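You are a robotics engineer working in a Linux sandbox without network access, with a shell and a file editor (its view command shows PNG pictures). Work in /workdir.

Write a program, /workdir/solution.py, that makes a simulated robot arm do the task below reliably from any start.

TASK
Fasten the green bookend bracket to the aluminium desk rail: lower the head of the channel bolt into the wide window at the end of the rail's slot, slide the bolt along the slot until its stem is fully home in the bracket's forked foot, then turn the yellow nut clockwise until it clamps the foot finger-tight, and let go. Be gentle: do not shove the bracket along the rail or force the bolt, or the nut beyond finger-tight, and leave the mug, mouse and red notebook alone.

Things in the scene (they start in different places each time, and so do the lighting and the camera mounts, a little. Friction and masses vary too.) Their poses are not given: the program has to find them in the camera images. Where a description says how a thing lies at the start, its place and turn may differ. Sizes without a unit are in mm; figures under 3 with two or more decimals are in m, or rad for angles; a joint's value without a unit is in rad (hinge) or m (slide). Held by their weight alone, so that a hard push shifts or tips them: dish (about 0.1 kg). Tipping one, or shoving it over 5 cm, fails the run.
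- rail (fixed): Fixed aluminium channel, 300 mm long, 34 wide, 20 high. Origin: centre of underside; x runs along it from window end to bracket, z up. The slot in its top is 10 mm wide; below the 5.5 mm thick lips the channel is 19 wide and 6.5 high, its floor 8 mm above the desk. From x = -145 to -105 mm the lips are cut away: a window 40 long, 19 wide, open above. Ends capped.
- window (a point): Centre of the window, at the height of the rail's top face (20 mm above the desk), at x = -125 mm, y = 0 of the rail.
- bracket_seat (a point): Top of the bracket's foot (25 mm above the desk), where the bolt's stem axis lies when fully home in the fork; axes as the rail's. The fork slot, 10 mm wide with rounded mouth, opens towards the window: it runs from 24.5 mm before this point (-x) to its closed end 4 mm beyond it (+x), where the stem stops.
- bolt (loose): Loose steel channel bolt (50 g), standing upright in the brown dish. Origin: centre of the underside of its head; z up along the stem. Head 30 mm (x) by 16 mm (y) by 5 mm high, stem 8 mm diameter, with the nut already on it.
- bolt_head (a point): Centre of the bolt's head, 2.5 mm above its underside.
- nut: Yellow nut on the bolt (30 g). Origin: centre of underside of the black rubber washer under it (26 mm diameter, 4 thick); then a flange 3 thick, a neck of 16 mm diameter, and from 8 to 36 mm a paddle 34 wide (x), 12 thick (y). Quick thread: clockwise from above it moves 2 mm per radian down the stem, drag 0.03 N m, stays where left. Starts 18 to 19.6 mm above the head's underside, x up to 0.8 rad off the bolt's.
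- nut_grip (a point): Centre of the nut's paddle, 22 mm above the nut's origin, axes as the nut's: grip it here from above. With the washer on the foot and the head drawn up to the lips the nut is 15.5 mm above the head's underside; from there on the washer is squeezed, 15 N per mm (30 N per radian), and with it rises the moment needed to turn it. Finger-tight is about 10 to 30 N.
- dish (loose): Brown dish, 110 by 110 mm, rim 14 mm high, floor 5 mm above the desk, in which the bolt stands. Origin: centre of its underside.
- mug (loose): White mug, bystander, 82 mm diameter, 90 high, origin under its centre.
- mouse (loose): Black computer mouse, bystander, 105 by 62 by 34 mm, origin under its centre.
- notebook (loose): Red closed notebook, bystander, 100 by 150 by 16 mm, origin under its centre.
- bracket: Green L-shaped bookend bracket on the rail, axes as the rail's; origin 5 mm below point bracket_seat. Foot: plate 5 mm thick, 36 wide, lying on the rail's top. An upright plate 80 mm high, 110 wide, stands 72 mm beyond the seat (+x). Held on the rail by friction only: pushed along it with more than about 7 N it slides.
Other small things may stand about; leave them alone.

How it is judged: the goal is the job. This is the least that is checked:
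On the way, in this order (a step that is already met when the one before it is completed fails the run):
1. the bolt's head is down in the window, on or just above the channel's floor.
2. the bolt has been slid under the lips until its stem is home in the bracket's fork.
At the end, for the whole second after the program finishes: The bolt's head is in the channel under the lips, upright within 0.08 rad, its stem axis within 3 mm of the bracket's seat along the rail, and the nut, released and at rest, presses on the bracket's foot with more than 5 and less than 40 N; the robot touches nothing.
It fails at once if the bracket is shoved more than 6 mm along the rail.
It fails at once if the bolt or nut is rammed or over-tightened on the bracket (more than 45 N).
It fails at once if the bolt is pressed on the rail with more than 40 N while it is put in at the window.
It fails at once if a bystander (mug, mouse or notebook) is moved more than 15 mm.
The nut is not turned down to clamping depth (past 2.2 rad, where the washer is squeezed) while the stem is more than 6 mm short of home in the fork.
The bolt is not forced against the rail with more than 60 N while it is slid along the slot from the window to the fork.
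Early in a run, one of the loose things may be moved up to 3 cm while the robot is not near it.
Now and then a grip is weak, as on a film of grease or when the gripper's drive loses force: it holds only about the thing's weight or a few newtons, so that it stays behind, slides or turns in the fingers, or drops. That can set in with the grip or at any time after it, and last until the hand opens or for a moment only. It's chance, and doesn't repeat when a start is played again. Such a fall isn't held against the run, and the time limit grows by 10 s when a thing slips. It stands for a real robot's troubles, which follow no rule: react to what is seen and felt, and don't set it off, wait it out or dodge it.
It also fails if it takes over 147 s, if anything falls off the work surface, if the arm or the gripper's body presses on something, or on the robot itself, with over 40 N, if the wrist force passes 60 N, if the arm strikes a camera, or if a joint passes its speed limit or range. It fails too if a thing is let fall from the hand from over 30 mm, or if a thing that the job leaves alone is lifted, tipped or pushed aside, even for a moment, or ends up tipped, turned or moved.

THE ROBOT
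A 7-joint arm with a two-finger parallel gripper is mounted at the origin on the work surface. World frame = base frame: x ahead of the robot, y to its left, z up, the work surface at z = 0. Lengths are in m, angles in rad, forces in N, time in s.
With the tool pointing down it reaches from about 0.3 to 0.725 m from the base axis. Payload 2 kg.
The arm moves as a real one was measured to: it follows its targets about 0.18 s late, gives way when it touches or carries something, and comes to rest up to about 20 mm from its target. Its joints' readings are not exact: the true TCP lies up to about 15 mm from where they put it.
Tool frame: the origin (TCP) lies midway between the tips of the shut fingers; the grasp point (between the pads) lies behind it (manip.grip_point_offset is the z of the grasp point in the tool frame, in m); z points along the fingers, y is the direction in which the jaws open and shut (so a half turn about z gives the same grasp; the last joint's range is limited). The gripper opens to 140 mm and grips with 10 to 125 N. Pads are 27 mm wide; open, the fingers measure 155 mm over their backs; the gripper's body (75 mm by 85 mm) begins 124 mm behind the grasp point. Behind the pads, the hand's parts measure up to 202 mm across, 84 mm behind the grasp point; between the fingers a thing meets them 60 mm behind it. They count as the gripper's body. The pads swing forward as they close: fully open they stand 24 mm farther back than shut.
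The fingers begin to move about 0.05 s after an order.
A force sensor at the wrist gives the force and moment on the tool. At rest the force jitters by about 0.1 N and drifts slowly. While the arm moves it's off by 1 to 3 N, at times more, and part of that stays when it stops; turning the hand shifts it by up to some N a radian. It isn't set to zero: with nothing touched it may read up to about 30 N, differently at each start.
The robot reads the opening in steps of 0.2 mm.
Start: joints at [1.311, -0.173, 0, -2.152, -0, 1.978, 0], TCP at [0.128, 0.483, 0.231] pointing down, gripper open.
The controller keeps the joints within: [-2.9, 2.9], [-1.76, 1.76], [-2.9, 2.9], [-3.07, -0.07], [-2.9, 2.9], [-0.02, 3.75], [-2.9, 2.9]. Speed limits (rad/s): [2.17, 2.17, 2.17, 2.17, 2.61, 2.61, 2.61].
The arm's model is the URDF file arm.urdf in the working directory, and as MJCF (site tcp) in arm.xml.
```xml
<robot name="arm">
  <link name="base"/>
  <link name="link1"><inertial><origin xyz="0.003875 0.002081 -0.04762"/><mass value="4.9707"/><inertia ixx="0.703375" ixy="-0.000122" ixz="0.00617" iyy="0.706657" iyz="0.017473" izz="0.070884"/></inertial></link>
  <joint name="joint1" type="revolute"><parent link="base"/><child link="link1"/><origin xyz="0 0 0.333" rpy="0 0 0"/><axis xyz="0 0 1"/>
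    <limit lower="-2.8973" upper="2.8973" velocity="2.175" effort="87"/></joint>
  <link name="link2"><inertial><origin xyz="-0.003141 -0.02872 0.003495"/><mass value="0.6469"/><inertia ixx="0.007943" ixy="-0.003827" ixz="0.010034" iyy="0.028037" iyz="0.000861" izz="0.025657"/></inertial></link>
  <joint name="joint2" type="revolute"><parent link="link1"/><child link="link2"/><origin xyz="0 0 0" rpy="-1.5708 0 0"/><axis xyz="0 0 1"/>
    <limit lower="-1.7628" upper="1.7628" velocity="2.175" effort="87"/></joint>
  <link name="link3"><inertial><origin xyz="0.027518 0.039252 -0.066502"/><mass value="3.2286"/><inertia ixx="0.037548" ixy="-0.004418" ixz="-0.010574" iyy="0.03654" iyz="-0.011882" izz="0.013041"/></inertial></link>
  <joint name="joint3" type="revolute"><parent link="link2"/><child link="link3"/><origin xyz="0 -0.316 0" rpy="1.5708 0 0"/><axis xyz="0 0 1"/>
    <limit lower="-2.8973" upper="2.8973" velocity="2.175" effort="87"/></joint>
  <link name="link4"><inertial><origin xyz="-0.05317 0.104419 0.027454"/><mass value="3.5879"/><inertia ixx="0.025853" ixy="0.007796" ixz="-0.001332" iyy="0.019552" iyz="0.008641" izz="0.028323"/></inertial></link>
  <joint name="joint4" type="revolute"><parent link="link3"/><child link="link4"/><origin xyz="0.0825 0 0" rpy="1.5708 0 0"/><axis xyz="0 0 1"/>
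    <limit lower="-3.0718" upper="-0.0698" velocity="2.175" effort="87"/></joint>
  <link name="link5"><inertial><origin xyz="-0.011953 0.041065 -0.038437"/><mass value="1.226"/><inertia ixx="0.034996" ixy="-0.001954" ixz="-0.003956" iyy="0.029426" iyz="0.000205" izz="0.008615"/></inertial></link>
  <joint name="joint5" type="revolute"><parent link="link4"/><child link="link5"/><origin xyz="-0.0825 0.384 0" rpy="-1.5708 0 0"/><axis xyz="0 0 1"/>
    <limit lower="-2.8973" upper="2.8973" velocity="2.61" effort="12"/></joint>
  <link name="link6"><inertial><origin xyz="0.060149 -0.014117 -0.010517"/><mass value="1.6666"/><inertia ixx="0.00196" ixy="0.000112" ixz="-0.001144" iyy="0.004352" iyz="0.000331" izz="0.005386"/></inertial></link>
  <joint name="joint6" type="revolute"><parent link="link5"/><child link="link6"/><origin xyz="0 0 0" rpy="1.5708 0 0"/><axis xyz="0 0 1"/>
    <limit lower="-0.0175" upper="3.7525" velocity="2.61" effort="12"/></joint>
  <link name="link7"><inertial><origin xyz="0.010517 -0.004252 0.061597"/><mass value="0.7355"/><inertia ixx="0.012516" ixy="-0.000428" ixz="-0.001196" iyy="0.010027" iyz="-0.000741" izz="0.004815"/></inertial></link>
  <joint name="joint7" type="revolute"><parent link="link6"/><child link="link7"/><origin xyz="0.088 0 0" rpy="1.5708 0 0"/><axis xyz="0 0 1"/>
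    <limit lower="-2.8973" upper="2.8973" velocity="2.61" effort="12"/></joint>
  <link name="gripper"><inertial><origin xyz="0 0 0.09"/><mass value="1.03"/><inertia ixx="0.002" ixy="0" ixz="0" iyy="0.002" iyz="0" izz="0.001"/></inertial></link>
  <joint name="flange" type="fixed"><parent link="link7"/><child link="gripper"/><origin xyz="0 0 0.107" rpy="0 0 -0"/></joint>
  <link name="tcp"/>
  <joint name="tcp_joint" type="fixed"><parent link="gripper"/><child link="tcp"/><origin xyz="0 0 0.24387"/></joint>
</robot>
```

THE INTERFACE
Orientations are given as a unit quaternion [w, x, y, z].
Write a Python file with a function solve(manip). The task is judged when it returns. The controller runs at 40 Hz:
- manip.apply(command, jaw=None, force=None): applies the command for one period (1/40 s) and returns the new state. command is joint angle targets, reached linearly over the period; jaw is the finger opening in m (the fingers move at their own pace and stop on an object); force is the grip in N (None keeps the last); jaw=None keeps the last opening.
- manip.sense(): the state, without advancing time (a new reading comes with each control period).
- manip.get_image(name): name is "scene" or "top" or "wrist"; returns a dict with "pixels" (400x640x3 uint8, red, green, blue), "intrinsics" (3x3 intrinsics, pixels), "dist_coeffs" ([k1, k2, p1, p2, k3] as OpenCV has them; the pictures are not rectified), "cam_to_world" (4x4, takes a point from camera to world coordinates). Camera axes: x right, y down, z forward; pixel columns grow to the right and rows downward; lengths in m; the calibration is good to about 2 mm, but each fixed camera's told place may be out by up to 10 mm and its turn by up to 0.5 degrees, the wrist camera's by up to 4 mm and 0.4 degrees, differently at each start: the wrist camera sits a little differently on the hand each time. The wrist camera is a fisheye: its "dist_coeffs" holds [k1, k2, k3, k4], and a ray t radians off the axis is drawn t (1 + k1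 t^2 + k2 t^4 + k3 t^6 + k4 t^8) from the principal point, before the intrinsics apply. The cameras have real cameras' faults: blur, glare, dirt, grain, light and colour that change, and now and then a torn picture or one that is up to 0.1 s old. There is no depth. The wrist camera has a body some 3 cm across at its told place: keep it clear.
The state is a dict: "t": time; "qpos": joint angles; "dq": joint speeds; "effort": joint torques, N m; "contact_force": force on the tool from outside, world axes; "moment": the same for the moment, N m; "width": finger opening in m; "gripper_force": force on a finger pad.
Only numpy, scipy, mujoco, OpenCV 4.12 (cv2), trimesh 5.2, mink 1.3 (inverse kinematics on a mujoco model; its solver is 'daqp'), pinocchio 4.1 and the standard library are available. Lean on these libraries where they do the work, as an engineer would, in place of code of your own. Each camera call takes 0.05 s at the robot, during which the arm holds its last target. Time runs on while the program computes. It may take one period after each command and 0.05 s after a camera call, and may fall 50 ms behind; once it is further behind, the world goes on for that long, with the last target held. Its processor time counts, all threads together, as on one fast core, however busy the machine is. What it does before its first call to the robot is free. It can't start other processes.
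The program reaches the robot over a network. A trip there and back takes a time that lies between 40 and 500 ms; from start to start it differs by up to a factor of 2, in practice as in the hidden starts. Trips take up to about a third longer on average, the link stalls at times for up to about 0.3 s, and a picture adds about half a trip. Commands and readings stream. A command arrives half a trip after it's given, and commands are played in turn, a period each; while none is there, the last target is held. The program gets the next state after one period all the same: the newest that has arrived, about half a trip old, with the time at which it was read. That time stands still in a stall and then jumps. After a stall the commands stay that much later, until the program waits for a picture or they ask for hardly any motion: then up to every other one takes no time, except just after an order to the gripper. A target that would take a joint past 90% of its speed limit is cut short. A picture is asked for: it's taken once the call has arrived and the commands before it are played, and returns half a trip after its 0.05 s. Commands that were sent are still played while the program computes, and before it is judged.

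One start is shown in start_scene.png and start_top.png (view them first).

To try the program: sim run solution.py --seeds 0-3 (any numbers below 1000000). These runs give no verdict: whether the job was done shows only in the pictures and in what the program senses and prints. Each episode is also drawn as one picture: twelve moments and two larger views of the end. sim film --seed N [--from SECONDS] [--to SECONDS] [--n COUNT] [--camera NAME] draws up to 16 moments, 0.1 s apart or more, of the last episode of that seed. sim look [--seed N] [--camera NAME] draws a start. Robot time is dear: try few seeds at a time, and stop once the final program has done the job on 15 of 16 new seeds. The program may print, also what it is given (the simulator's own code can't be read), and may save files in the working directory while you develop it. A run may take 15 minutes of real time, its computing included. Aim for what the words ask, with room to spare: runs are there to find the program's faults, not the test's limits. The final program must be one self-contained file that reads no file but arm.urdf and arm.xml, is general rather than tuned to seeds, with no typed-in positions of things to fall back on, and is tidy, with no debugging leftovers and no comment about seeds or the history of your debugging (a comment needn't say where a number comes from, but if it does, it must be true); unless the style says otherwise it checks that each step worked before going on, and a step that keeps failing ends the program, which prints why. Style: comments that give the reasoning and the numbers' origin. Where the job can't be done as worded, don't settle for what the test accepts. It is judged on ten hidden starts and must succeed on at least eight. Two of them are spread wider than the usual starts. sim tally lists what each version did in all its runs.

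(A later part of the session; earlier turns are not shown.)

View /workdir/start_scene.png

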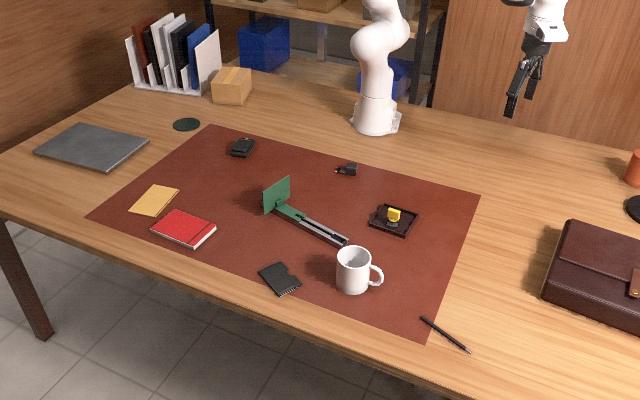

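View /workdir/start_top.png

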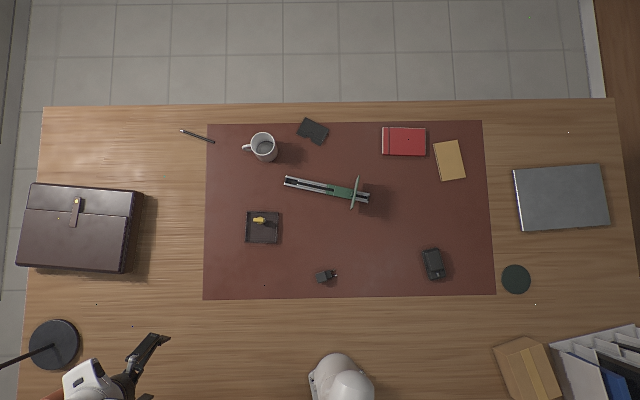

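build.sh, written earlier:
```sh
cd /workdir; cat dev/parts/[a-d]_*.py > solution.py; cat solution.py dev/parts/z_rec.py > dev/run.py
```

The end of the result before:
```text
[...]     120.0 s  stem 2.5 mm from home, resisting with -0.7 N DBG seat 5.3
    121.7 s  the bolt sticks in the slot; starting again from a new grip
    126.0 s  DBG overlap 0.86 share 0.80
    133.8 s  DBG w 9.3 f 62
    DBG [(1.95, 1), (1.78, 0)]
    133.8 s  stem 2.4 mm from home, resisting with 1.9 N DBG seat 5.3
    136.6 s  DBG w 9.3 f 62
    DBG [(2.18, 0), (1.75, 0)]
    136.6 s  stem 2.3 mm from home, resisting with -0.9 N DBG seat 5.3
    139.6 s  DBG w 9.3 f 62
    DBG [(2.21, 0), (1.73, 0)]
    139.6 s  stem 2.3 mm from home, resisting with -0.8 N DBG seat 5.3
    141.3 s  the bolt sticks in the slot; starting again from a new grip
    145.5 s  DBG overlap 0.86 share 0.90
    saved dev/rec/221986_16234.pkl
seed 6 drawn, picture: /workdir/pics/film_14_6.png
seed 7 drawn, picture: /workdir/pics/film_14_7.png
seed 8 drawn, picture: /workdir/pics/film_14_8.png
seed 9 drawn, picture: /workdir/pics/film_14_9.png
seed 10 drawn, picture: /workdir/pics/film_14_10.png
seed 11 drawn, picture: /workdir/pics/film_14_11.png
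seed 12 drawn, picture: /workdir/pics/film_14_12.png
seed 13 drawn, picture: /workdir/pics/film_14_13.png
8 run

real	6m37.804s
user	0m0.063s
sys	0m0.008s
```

```bash
cd /workdir && python3 - <<'EOF'
def sub(s,a,b):
    assert s.count(a)==1,(s.count(a),a);return s.replace(a,b)
p='/workdir/dev/parts/c_vision.py';s=open(p).read()
s=sub(s,'''    # Drawn afresh for each picture: a wobble of the camera, and the pixels by which blur and
    # glare swell the rail, the bracket and the nut.
    WOBBLE, SWELL = slice(23, 29), {"rail": 29, "bracket": 30, "nut": 31}
    PER_PICTURE = [0.15 * MM] * 3 + [4e-4] * 3 + [0.4] * 3
''','''    # Drawn afresh for each picture: a wobble of the camera; the pixels by which blur and glare
    # swell each thing; and how shading shifts the nut's outline and changes its size, which
    # therefore says little about its distance.
    WOBBLE, SWELL, SHADING = slice(23, 29), {"rail": 29, "bracket": 30, "nut": 31}, slice(32, 35)
    PER_PICTURE = [0.15 * MM] * 3 + [4e-4] * 3 + [0.4] * 3 + [0.3 * MM, 0.3 * MM, 0.03]
''')
s=sub(s,"self.x = np.zeros(32)\n        self.P = np.eye(32)","self.x = np.zeros(35)\n        self.P = np.eye(35)")
s=sub(s,'''        return {"camera": camera, "tool": tool, "rail": rail, "bracket": rail @ shift(x[self.SEAT]),
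                "nut": (tool if self.held else world) @ self.nut(x)}''','''        nut = (tool if self.held else world) @ self.nut(x)
        if not self.held:
            right, down, farther = x[self.SHADING]
            nut[:3, 3] += farther * transform(nut, NUT_MIDDLE) + [right, down, 0]
        return {"camera": camera, "tool": tool, "rail": rail, "bracket": rail @ shift(x[self.SEAT]),
                "nut": nut}''')
s=sub(s,"middle = transform(nut, np.array([0, 0, 18 * MM]))","middle = transform(nut, NUT_MIDDLE)")
s=sub(s,"HEAD = box(","NUT_MIDDLE = np.array([0, 0, 18 * MM])\nHEAD = box(")
s=sub(s,'''        sigma = np.sqrt(np.diag(self.P)[self.NUT])
        self.guess_nut(self.nut() @ turn(half_turns * np.pi), 2 * sigma)
''','''        if half_turns % 2:
            signs = np.ones(len(self.x))
            signs[self.NUT] = [-1, -1, 1] * 2
            self.nut_guess = self.nut_guess @ turn(np.pi)
            self.x, self.P = self.x * signs, self.P * np.outer(signs, signs)
''')
open(p,'w').write(s)
EOF
sh dev/build.sh
cat > dev/t_replay.py <<'EOF'
import sys,pickle,glob,os,time
from multiprocessing import Pool
exec(open('solution.py').read())
np.set_printoptions(precision=2,suppress=True,linewidth=180)
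cv2.setNumThreads(1)
class A(Arm):
    def picture(s,n):s.states=[s.cur[2]];return s.cur[1]
def one(arg):
    fn,zs,dep,withrail=arg
    Scene.PER_PICTURE[-1]=dep
    log,ims,fits=pickle.load(open(fn,'rb'))
    a=A();sc=Scene(a);f=fits[0];sc.x[:23]=f['pre'][0][:23];sc.P[:23,:23]=f['pre'][1][:23,:23];o=[];n=0;h=0;ev=0;tw=np.arange(-.9,1,.02)
    for f in fits:
        a.cur=ims[f['i']];v=View(a,'wrist');names=f['names'];R=(10,5,3,2);sc.twist=f['twist']
        if names==('nut',) and not f['held']:
            if n==0:g=f['guess'].copy();g[2,3]=.0238;sc.guess_nut(g,[.01,.01,zs,.002,.002,.2]);R=(5,3,2)
            if n==1:sc.flip_nut(round(wrap(yaw_of(f['guess'])-yaw_of(sc.nut()))/np.pi))
            n+=1
            if withrail:sc.fit(v,('rail',),(5,3,2))
        if f['held']:
            if h==0:
                zn=sc.nut()[2,3];q=[l[1]['qpos'] for l in log if l[1]['t']>5 and l[1]['width']<.013][5]
                x,y,z=(inv(a.forward(q+a.offsets))@sc.nut())[:3,3];sc.guess_nut(shift(x,0,z)@DOWN,[MM,.3*MM,.7*MM,.004,.01,.004],held=True)
            h+=1;R=(5,3,2)
        s=sc.fit(v,names,R)
        if n and not h:o.append(s)
        if n in(2,3) and not h:ev=ev+sc.head_evidence(v,tw)
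        if h and 'bracket' in names:break
    H=(inv(sc.rail())@a.tcp@sc.nut()@head_in_nut(sc.twist))[:3,3]*1e3
    return np.r_[zn*1e3,x*1e3,y*1e3,z*1e3,H[1:],sc.x[2]*1e3,f['twist'],tw[gaussian_filter1d(ev,1.5).argmax()],(o+[0]*5)[:5]]
fs=sorted(glob.glob('dev/rec/*.pkl'))[1:]
for cfg in eval(sys.argv[1]):
    with Pool(4) as p:r=np.array(p.map(one,[(f,*cfg) for f in fs]))
    print(cfg,'nutz inhand(xyz) head(y,z) mountz twist twist shares');print(r);print('mean',r.mean(0),'\nstd',r.std(0))
EOF
OMP_NUM_THREADS=1 python3 dev/t_replay.py "[(.004,.03,0),(.0006,.03,0),(.0006,.03,1)]"; python3 dev/show.py dev/rec/221744_10058.pkl 4 19
```

```text
(0.004, 0.03, 0) nutz inhand(xyz) head(y,z) mountz twist twist shares
[[27.55 -0.8  -0.53  7.42 -0.07 10.38 -2.27  0.42  0.5   0.68  0.9   0.95  0.95  0.  ]
 [25.88 -0.73 -0.45  9.42 -0.97  9.4  -3.54  0.5   0.54  0.61  0.76  0.98  1.    0.  ]
 [24.58 -0.93 -0.02 10.69 -1.05  8.81 -2.12  0.78  0.76  0.77  0.86  0.98  0.98  0.  ]
 [24.3  -0.63  0.54 12.73 -0.6   7.68 -2.62  0.68  0.6   0.89  0.95  0.96  0.98  0.  ]
 [24.58 -0.46  0.34 14.59 -0.88  6.75 -1.47  0.14  0.14  0.95  0.84  0.9   0.93  0.  ]
 [24.06 -0.35 -0.04 12.16 -0.57  7.69 -1.43  0.34  0.36  0.85  0.9   0.86  0.93  0.  ]
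 [23.32  0.4   0.06 13.19 -0.59  7.98 -1.45  0.66  0.66  0.68  0.83  0.97  1.    0.  ]
 [23.02 -1.2  -0.41 12.47 -0.91  8.44 -0.6   0.76  0.76  0.93  1.    0.92  1.    0.  ]
 [26.03 -0.5  -0.24 14.91 -0.76 10.67 -2.03  0.24  0.22  0.88  0.94  0.96  0.93  0.  ]
 [25.87 -0.14  0.2  14.92 -0.44  9.65 -3.    0.62  0.64  0.93  0.96  0.88  0.95  0.  ]
 [23.13 -0.21  0.6  12.91 -1.1   7.06  0.43  0.2   0.2   0.98  0.97  0.98  0.98  0.  ]
 [24.31  0.11 -0.09 12.69 -0.74  7.24 -0.73  0.38  0.36  0.82  0.76  0.98  0.95  0.  ]]
mean [24.72 -0.45 -0.   12.34 -0.72  8.48 -1.74  0.48  0.48  0.83  0.89  0.94  0.96  0.  ] 
std [1.31 0.43 0.36 2.14 0.28 1.25 1.06 0.21 0.21 0.12 0.08 0.04 0.03 0.  ]
(0.0006, 0.03, 0) nutz inhand(xyz) head(y,z) mountz twist twist shares
[[24.26  0.14 -0.67  8.67  0.04  9.44 -1.99  0.42  0.52  0.67  0.88  0.97  1.    0.  ]
 [23.79 -0.8  -0.08 13.39 -1.07  8.92 -0.36  0.5   0.52  0.55  0.81  0.98  1.    0.  ]
 [23.87 -0.75 -0.05 11.14 -1.01  8.83 -1.64  0.78  0.76  0.78  0.84  0.97  1.    0.  ]
 [23.9  -0.59  0.42 12.91 -0.57  7.61 -2.49  0.68  0.62  0.92  0.95  0.98  0.98  0.  ]
 [23.94 -0.29  0.27 14.73 -0.87  6.74 -1.34  0.14  0.14  0.92  0.84  0.89  0.93  0.  ]
 [23.86 -0.3   0.03 12.21 -0.6   7.99 -1.07  0.34  0.34  0.85  0.9   0.86  0.93  0.  ]
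 [23.73 -0.28 -0.19 14.25 -0.85  8.74  0.3   0.66  0.66  0.76  0.84  0.97  1.    0.  ]
 [23.62 -1.37 -0.35 12.18 -0.97  8.9  -0.46  0.76  0.78  0.95  1.    0.93  0.98  0.  ]
 [24.38 -0.02 -0.23 15.47 -0.7   9.73 -2.27  0.24  0.22  0.88  0.96  0.96  0.93  0.  ]
 [24.23  0.29  0.25 15.15 -0.29  8.94 -3.43  0.62  0.64  0.93  0.96  0.88  0.95  0.  ]
 [23.77 -0.36  0.65 12.84 -1.13  7.58  0.9   0.2   0.2   0.95  0.97  0.98  0.98  0.  ]
 [23.85  0.26 -0.07 12.88 -0.68  7.13 -0.61  0.38  0.36  0.82  0.78  0.98  0.95  0.  ]]
mean [23.93 -0.34 -0.   12.98 -0.73  8.38 -1.21  0.48  0.48  0.83  0.89  0.95  0.97  0.  ] 
std [0.22 0.47 0.34 1.8  0.33 0.9  1.19 0.21 0.21 0.12 0.07 0.04 0.03 0.  ]
(0.0006, 0.03, 1) nutz inhand(xyz) head(y,z) mountz twist twist shares
[[24.3  -0.32 -0.96 10.1  -0.01  9.23 -0.71  0.42  0.52  0.69  0.83  0.95  0.95  0.  ]
 [23.9  -0.04 -1.   10.33 -0.89  9.34 -2.76  0.5   0.54  0.68  0.76  0.98  1.    0.  ]
 [23.69 -0.75 -0.78 10.44 -1.02  8.85 -2.41  0.78  0.76  0.76  0.84  0.98  0.98  0.  ]
 [24.06 -0.77  0.38 11.96 -0.7   8.11 -2.8   0.68  0.6   0.92  0.91  0.96  0.93  0.  ]
 [23.62 -0.03  0.18 13.66 -0.86  6.83 -2.38  0.14  0.16  0.92  0.79  0.92  0.93  0.  ]
 [23.97 -0.5  -0.07 12.29 -0.6   8.09 -1.13  0.34  0.36  0.87  0.9   0.84  0.93  0.  ]
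 [23.84 -0.09 -0.65 12.87 -0.85  8.76 -0.89  0.66  0.66  0.76  0.84  0.96  1.    0.  ]
 [23.73 -1.51 -0.14 12.16 -0.99  9.15 -0.13  0.76  0.78  0.95  0.98  0.93  1.    0.  ]
 [24.49 -0.08 -0.15 15.61 -0.68  9.75 -1.93  0.24  0.24  0.96  0.95  0.96  0.93  0.  ]
 [24.23  0.29  0.25 15.15 -0.29  8.94 -3.43  0.62  0.64  0.93  0.96  0.88  0.95  0.  ]
 [23.82 -0.49 -0.1  11.73 -1.21  8.07  0.79  0.2   0.2   0.85  0.97  0.97  0.98  0.  ]
 [23.99  0.33 -0.51 11.72 -0.83  7.97 -0.89  0.38  0.36  0.82  0.78  0.97  0.95  0.  ]]
mean [23.97 -0.33 -0.3  12.33 -0.74  8.59 -1.56  0.48  0.49  0.84  0.88  0.94  0.96  0.  ] 
std [0.25 0.49 0.45 1.69 0.31 0.77 1.2  0.21 0.21 0.1  0.08 0.04 0.03 0.  ]
Traceback (most recent call last):
  File "/workdir/dev/show.py", line 14, in <module>
    sc.x,sc.nut_guess,sc.held,sc.twist=f['x'],f['guess'],f['held'],f['twist'];fr=sc.frames(v)
                                                                                 ~~~~~~~~~^^^
  File "<string>", line 643, in frames
ValueError: not enough values to unpack (expected 3, got 0)
```

```bash
cd /workdir && python3 - <<'EOF'
def sub(s,a,b):
    assert s.count(a)==1,(s.count(a),a);return s.replace(a,b)
def between(s,a,b,new):
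    i=s.index(a);j=s.index(b,i);return s[:i]+new+s[j:]
p='/workdir/dev/parts/c_vision.py';s=open(p).read()
s=sub(s,'''        self.channels = np.dstack([green, green - red, -red, np.minimum(red, green) - blue])
''','''        yellow = np.minimum(red, green) - blue
        self.channels = np.dstack([green, green - red, -red, yellow])
        # For a wide search: as a share of the brightness, the nut's lit and shaded faces are
        # equally yellow, so the crease between them is not taken for its outline.
        self.hue = 100 * yellow / (np.minimum(red, green) + 25)
        self.hue_channels = np.dstack([self.channels[..., :YELLOW], self.hue])
''')
s=sub(s,"values = sum(sample(self.channels,","channels = self.hue_channels if radius > 2 else self.channels\n        values = sum(sample(channels,")
s=between(s,"        yellow = cv2.GaussianBlur(yellowness(view.rgb), (0, 0), 1.0)","    def match_nut",'''        yellow = cv2.blur(yellowness(view.rgb) * (1 - fingers), (7, 7))
        _, peak, _, (u, v) = cv2.minMaxLoc(yellow * region)
        hue = cv2.GaussianBlur(view.hue, (0, 0), 1.0) * (1 - fingers)
        camera = frames["camera"]
        pixel_size = np.linalg.norm(view.point_at(camera, (u, v), 0.03) - camera[:3, 3]) / view.matrix[0, 0]
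        for level in (0.5, 0.7, 0.85):  # the stricter ones part the nut from wood behind it
            labels = cv2.connectedComponents((hue > level * hue[v, u]).astype(np.uint8))[1]
            blob = (labels == labels[v, u]).astype(np.uint8)
            if peak > 12 and 250 < blob.sum() * (pixel_size / MM) ** 2 < 1700:
                return blob
        return None

''')
open(p,'w').write(s)
p='/workdir/dev/t_replay.py';s=open(p).read()
s=sub(s,"g=f['guess'].copy();g[2,3]=.0238;","ol,g=sc.match_nut(v,sc.yellow_blob(v,f['guess'][:2,3],.1),[shift(z=.0238)@turn(y) for y in np.arange(16)*np.pi/16]);o.append(ol);")
s=sub(s,"if n==1:sc.flip_nut","if n==1:sc.flip_nut")
s=sub(s,"        if n and not h:o.append(s)\n","""        if n and not h:
            o.append(s);fr=sc.frames(v);c=v.project(fr['nut'],NUT_MIDDLE[None])[0];M=np.array([[2.5,0,100-2.5*c[0]],[0,2.5,100-2.5*c[1]]]);im=cv2.warpAffine(a.cur[1]['pixels'][...,::-1],M,(200,200),flags=cv2.INTER_CUBIC)
            for p in v.project(fr['nut'],sc.visible_edges(v,fr,'nut')[:,:3]):cv2.circle(im,tuple(np.round(M@[*p,1]).astype(int)),0,(255,0,255),-1)
            pics.append(im)
""").replace("o=[];n=0","pics=[];o=[];n=0").replace("    return np.r_","    cv2.imwrite(fn+'.png',np.hstack(pics[:4]))\n    return np.r_")
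s+="""
I=[cv2.imread(f+'.png') for f in fs];I+=I[:len(I)%2];cv2.imwrite('m.png',np.vstack([np.hstack(I[i:i+2]) for i in range(0,len(I),2)]))
"""
open(p,'w').write(s)
EOF
sh dev/build.sh; OMP_NUM_THREADS=1 python3 dev/t_replay.py "[(.004,.03,0),(.0006,.03,0)]"
```

View /workdir/m.png

```text
(0.004, 0.03, 0) nutz inhand(xyz) head(y,z) mountz twist twist shares
[[24.35 -0.9  -0.67 12.47 -0.3   8.5   0.03  0.42  0.46  0.91  0.95  0.81  0.97  1.  ]
 [25.92 -0.79 -0.45  9.95 -1.1   9.35 -3.09  0.5   0.52  0.87  0.61  0.84  0.98  1.  ]
 [23.54 -0.91 -0.03 12.06 -0.98  8.32 -1.38  0.78  0.76  0.9   1.    0.86  0.95  1.  ]
 [25.7  -0.94  0.43 11.91 -0.74  8.42 -2.59  0.68  0.6   0.92  0.8   0.95  0.96  0.98]
 [25.84 -0.82  0.1  13.58 -1.03  7.51 -1.68  0.14  0.14  0.9   0.95  0.66  0.93  0.93]
 [25.51 -0.77  0.14 10.54 -0.95  8.25 -2.32  0.34  0.34  0.92  0.82  0.64  0.94  0.95]
 [24.13 -0.39 -0.46 13.65 -0.87  8.34 -0.53  0.66  0.64  0.91  0.87  0.72  0.93  0.98]
 [22.99 -1.1  -0.37 12.41 -0.83  8.39 -0.69  0.76  0.78  0.89  0.94  0.95  0.93  0.98]
 [26.07 -0.29 -0.04 15.24 -0.84 10.2  -2.04  0.24  0.24  0.89  0.96  0.91  0.96  0.93]
 [26.05 -0.08  0.23 14.67 -0.48  9.79 -3.05  0.62  0.62  0.91  0.95  1.    0.95  0.95]
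 [23.48 -0.24  0.63 12.78 -1.14  7.19  0.45  0.2   0.2   0.88  0.95  0.95  0.95  0.95]
 [24.35  0.17 -0.   12.18 -0.83  7.23 -1.19  0.38  0.34  0.9   0.77  0.83  1.    0.9 ]]
mean [24.83 -0.59 -0.04 12.62 -0.84  8.46 -1.51  0.48  0.47  0.9   0.88  0.84  0.95  0.96] 
std [1.09 0.39 0.37 1.46 0.23 0.9  1.12 0.21 0.21 0.01 0.11 0.11 0.02 0.03]
(0.0006, 0.03, 0) nutz inhand(xyz) head(y,z) mountz twist twist shares
[[23.86 -0.77 -0.64 12.83 -0.29  8.51  0.38  0.42  0.46  0.91  0.95  0.84  0.97  1.  ]
 [23.96 -0.2  -0.56 10.94 -0.89  9.02 -2.4   0.5   0.52  0.87  0.61  0.84  0.98  1.  ]
 [23.78 -0.96 -0.02 11.83 -1.    8.64 -1.22  0.78  0.76  0.9   1.    0.86  0.93  1.  ]
 [24.03 -0.62  0.3  12.77 -0.6   7.66 -2.53  0.68  0.6   0.92  0.8   0.93  0.98  0.98]
 [24.15 -0.28  0.12 14.14 -1.02  6.66 -1.91  0.14  0.14  0.9   0.95  0.66  0.93  0.93]
 [24.1  -0.39  0.21 10.59 -0.79  7.87 -2.6   0.34  0.34  0.92  0.78  0.65  0.92  0.95]
 [23.84 -0.34 -0.49 13.83 -0.88  8.58 -0.1   0.66  0.64  0.91  0.87  0.74  0.95  1.  ]
 [23.6  -1.24 -0.3  12.18 -0.93  8.84 -0.46  0.76  0.78  0.89  0.94  0.95  0.93  0.98]
 [24.36  0.17 -0.05 15.96 -0.74  9.14 -2.24  0.24  0.24  0.89  0.98  0.85  0.96  0.93]
 [24.25  0.37  0.29 15.03 -0.32  8.88 -3.53  0.62  0.62  0.91  0.95  1.    0.95  0.95]
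 [23.78 -0.31  0.62 12.46 -1.07  7.68  0.7   0.2   0.2   0.88  0.98  0.95  0.95  0.95]
 [23.86  0.31 -0.01 12.32 -0.73  7.06 -1.16  0.38  0.34  0.9   0.79  0.84  1.    0.93]]
mean [23.96 -0.36 -0.05 12.91 -0.77  8.21 -1.42  0.48  0.47  0.9   0.88  0.84  0.95  0.97] 
std [0.21 0.47 0.37 1.52 0.25 0.78 1.27 0.21 0.21 0.01 0.11 0.11 0.02 0.03]
```

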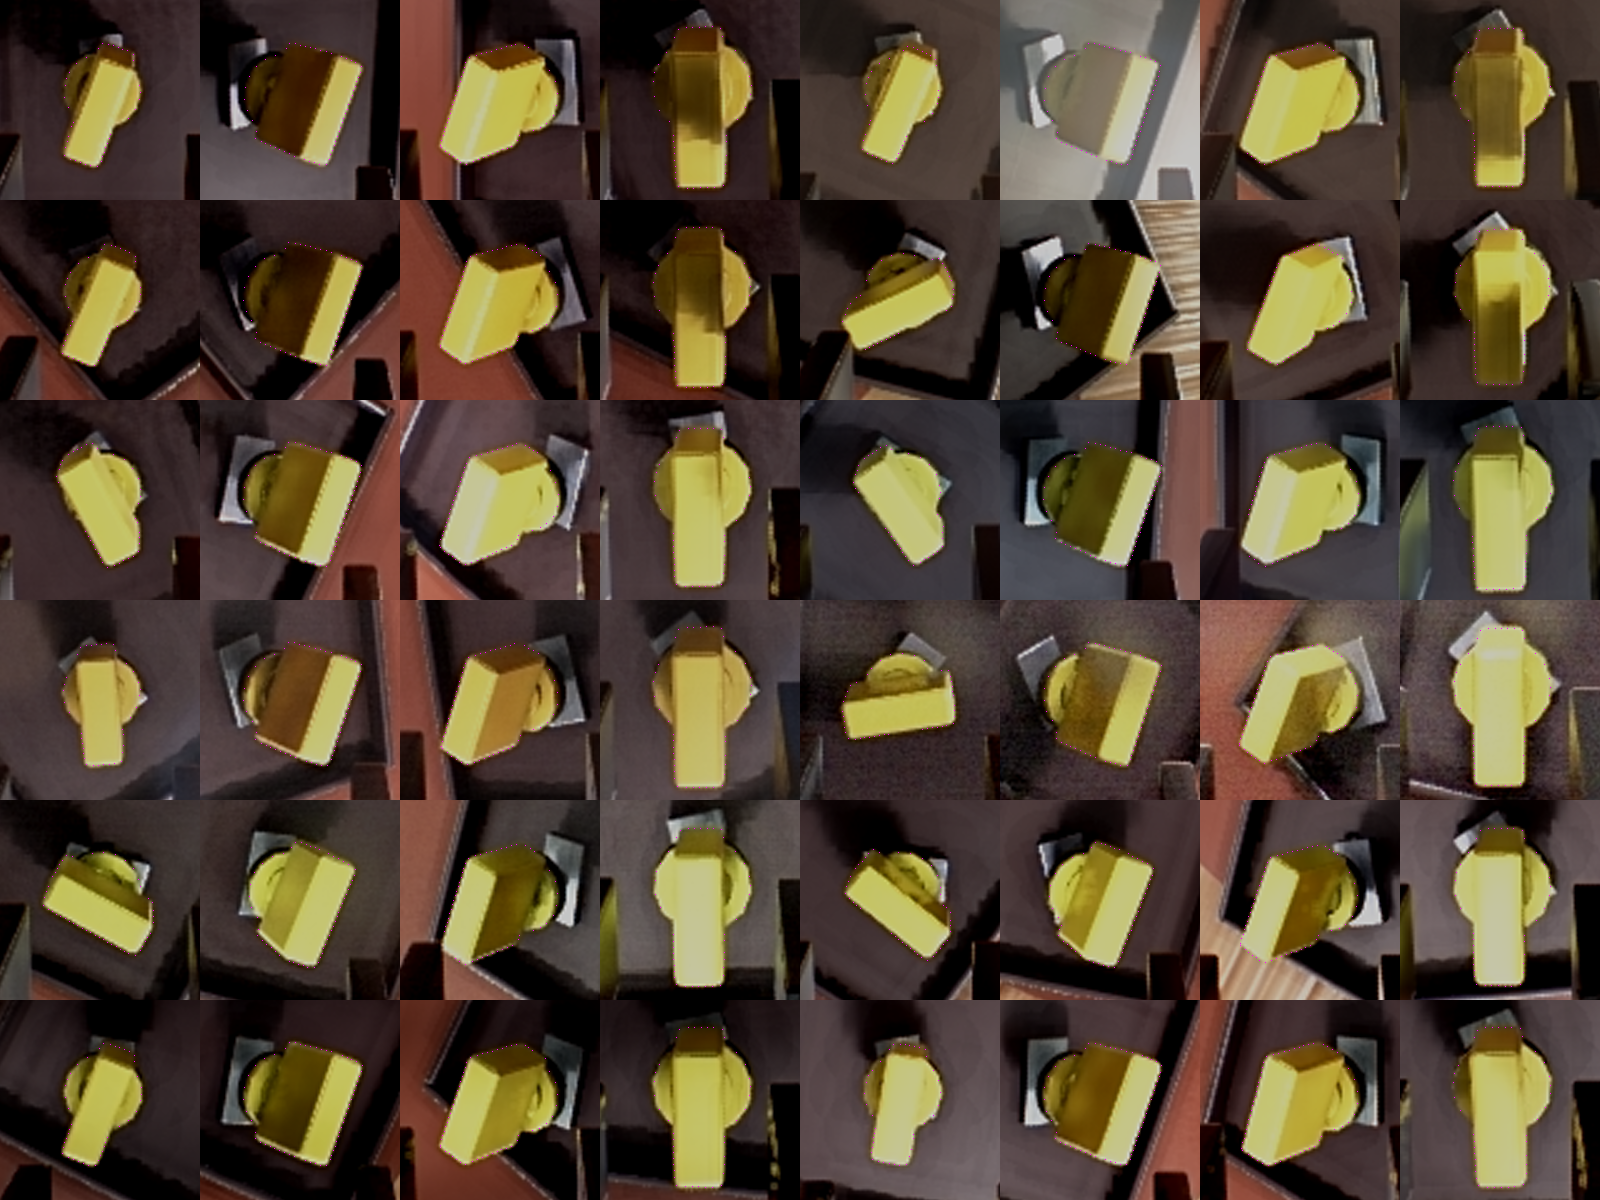

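```bash
cd /workdir && sed -i 's/self.hue_channels if radius > 2 else/self.hue_channels if radius > 0 else/' solution.py && OMP_NUM_THREADS=1 python3 dev/t_replay.py "[(.0006,.03,0)]"; sh dev/build.sh; sed -i "s/sc.x,sc.nut_guess,sc.held,sc.twist=f\['x'\]/sc.x,sc.nut_guess,sc.held,sc.twist=np.r_[f['x'],0,0,0][:35]/" dev/show.py; python3 dev/show.py dev/rec/221744_10058.pkl 11 20; python3 - <<'EOF'
exec(open('solution.py').read())
import pickle
log,ims,fits=pickle.load(open('dev/rec/221744_10058.pkl','rb'));a=Arm();sc=Scene(a)
for f in fits[8:]:
    sc.x=np.r_[f['x'],0,0,0];sc.nut_guess=f['guess'];print(f['i'],f['names'],round(f['share'],2),f['held'],np.round((inv(sc.rail())@sc.nut())[:3,3]*1e3,1))
EOF
```

View /workdir/m.png

```text
(0.0006, 0.03, 0) nutz inhand(xyz) head(y,z) mountz twist twist shares
[[24.05 -0.54 -1.31  8.56 -0.7  11.39 -0.45  0.42  0.46  0.91  0.77  0.84  0.93  0.9 ]
 [24.28 -0.17 -1.33  7.62 -1.46 12.4  -2.3   0.5   0.54  0.87  0.79  0.62  0.98  0.67]
 [24.02 -0.8  -0.68  9.71 -1.8  11.33 -0.61  0.78  0.76  0.9   0.95  0.9   1.    0.98]
 [24.4  -0.74  0.23 11.38 -1.24 10.6  -1.09  0.68  0.6   0.92  0.91  0.84  0.93  0.74]
 [24.44 -0.11  0.27 12.33 -1.48  6.83 -3.02  0.14  0.14  0.9   0.74  0.79  0.98  0.71]
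 [24.41 -0.61 -0.28 11.18 -1.15 10.84  0.44  0.34  0.34  0.92  0.88  0.62  1.    0.98]
 [24.07  0.13 -1.12 11.97 -1.56 11.34  0.74  0.66  0.64  0.91  0.76  0.86  0.97  0.85]
 [24.07 -1.86 -0.29 12.79 -0.91 10.57  1.57  0.76  0.76  0.89  0.96  1.    0.92  0.6 ]
 [24.65  0.51 -0.05 16.03 -0.62 10.57 -0.65  0.24  0.22  0.89  0.92  0.91  0.9   0.62]
 [24.55  0.39  0.2  14.22 -0.82 11.71 -1.73  0.62  0.62  0.91  0.88  1.    0.72  0.93]
 [23.91 -0.24  0.17 10.73 -0.86  9.33  0.73  0.2   0.2   0.88  0.76  1.    0.97  0.93]
 [24.2   0.25 -1.04  9.28 -0.87  7.79 -2.93  0.38  0.34  0.9   0.59  0.81  1.    0.8 ]]
mean [24.25 -0.32 -0.44 11.32 -1.12 10.39 -0.78  0.48  0.47  0.9   0.83  0.85  0.94  0.81] 
std [0.23 0.63 0.6  2.29 0.36 1.57 1.43 0.21 0.21 0.01 0.1  0.12 0.08 0.13]
9 ('nut', 'rail', 'bracket') 0.98 True [ -36.6 -558.4   14.5]
10 ('nut', 'rail', 'bracket') 1.0 True [ -37.1 -558.3   14.6]
11 ('nut', 'rail', 'bracket') 0.99 False [16.5 -0.2 21.9]
12 ('nut',) 0.85 False [15.1  0.3 20.8]
13 ('nut', 'rail', 'bracket') 0.98 False [12.5 -0.3 11.9]
14 ('nut',) 0.95 False [15.1  0.8 19.8]
15 ('nut', 'rail', 'bracket') 0.98 False [12.9  0.1 12.9]
16 ('nut',) 0.92 False [15.   1.1 19.8]
17 ('nut', 'rail', 'bracket') 0.98 False [12.5  0.1 12.2]
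18 ('nut',) 0.78 False [15.1  1.6 21.4]
19 ('nut', 'rail', 'bracket') 0.98 False [12.8  0.9 14.4]
20 ('nut',) 0.89 False [15.   1.7 20.9]
21 ('nut', 'rail', 'bracket') 0.98 False [12.6  0.7 13.7]
```

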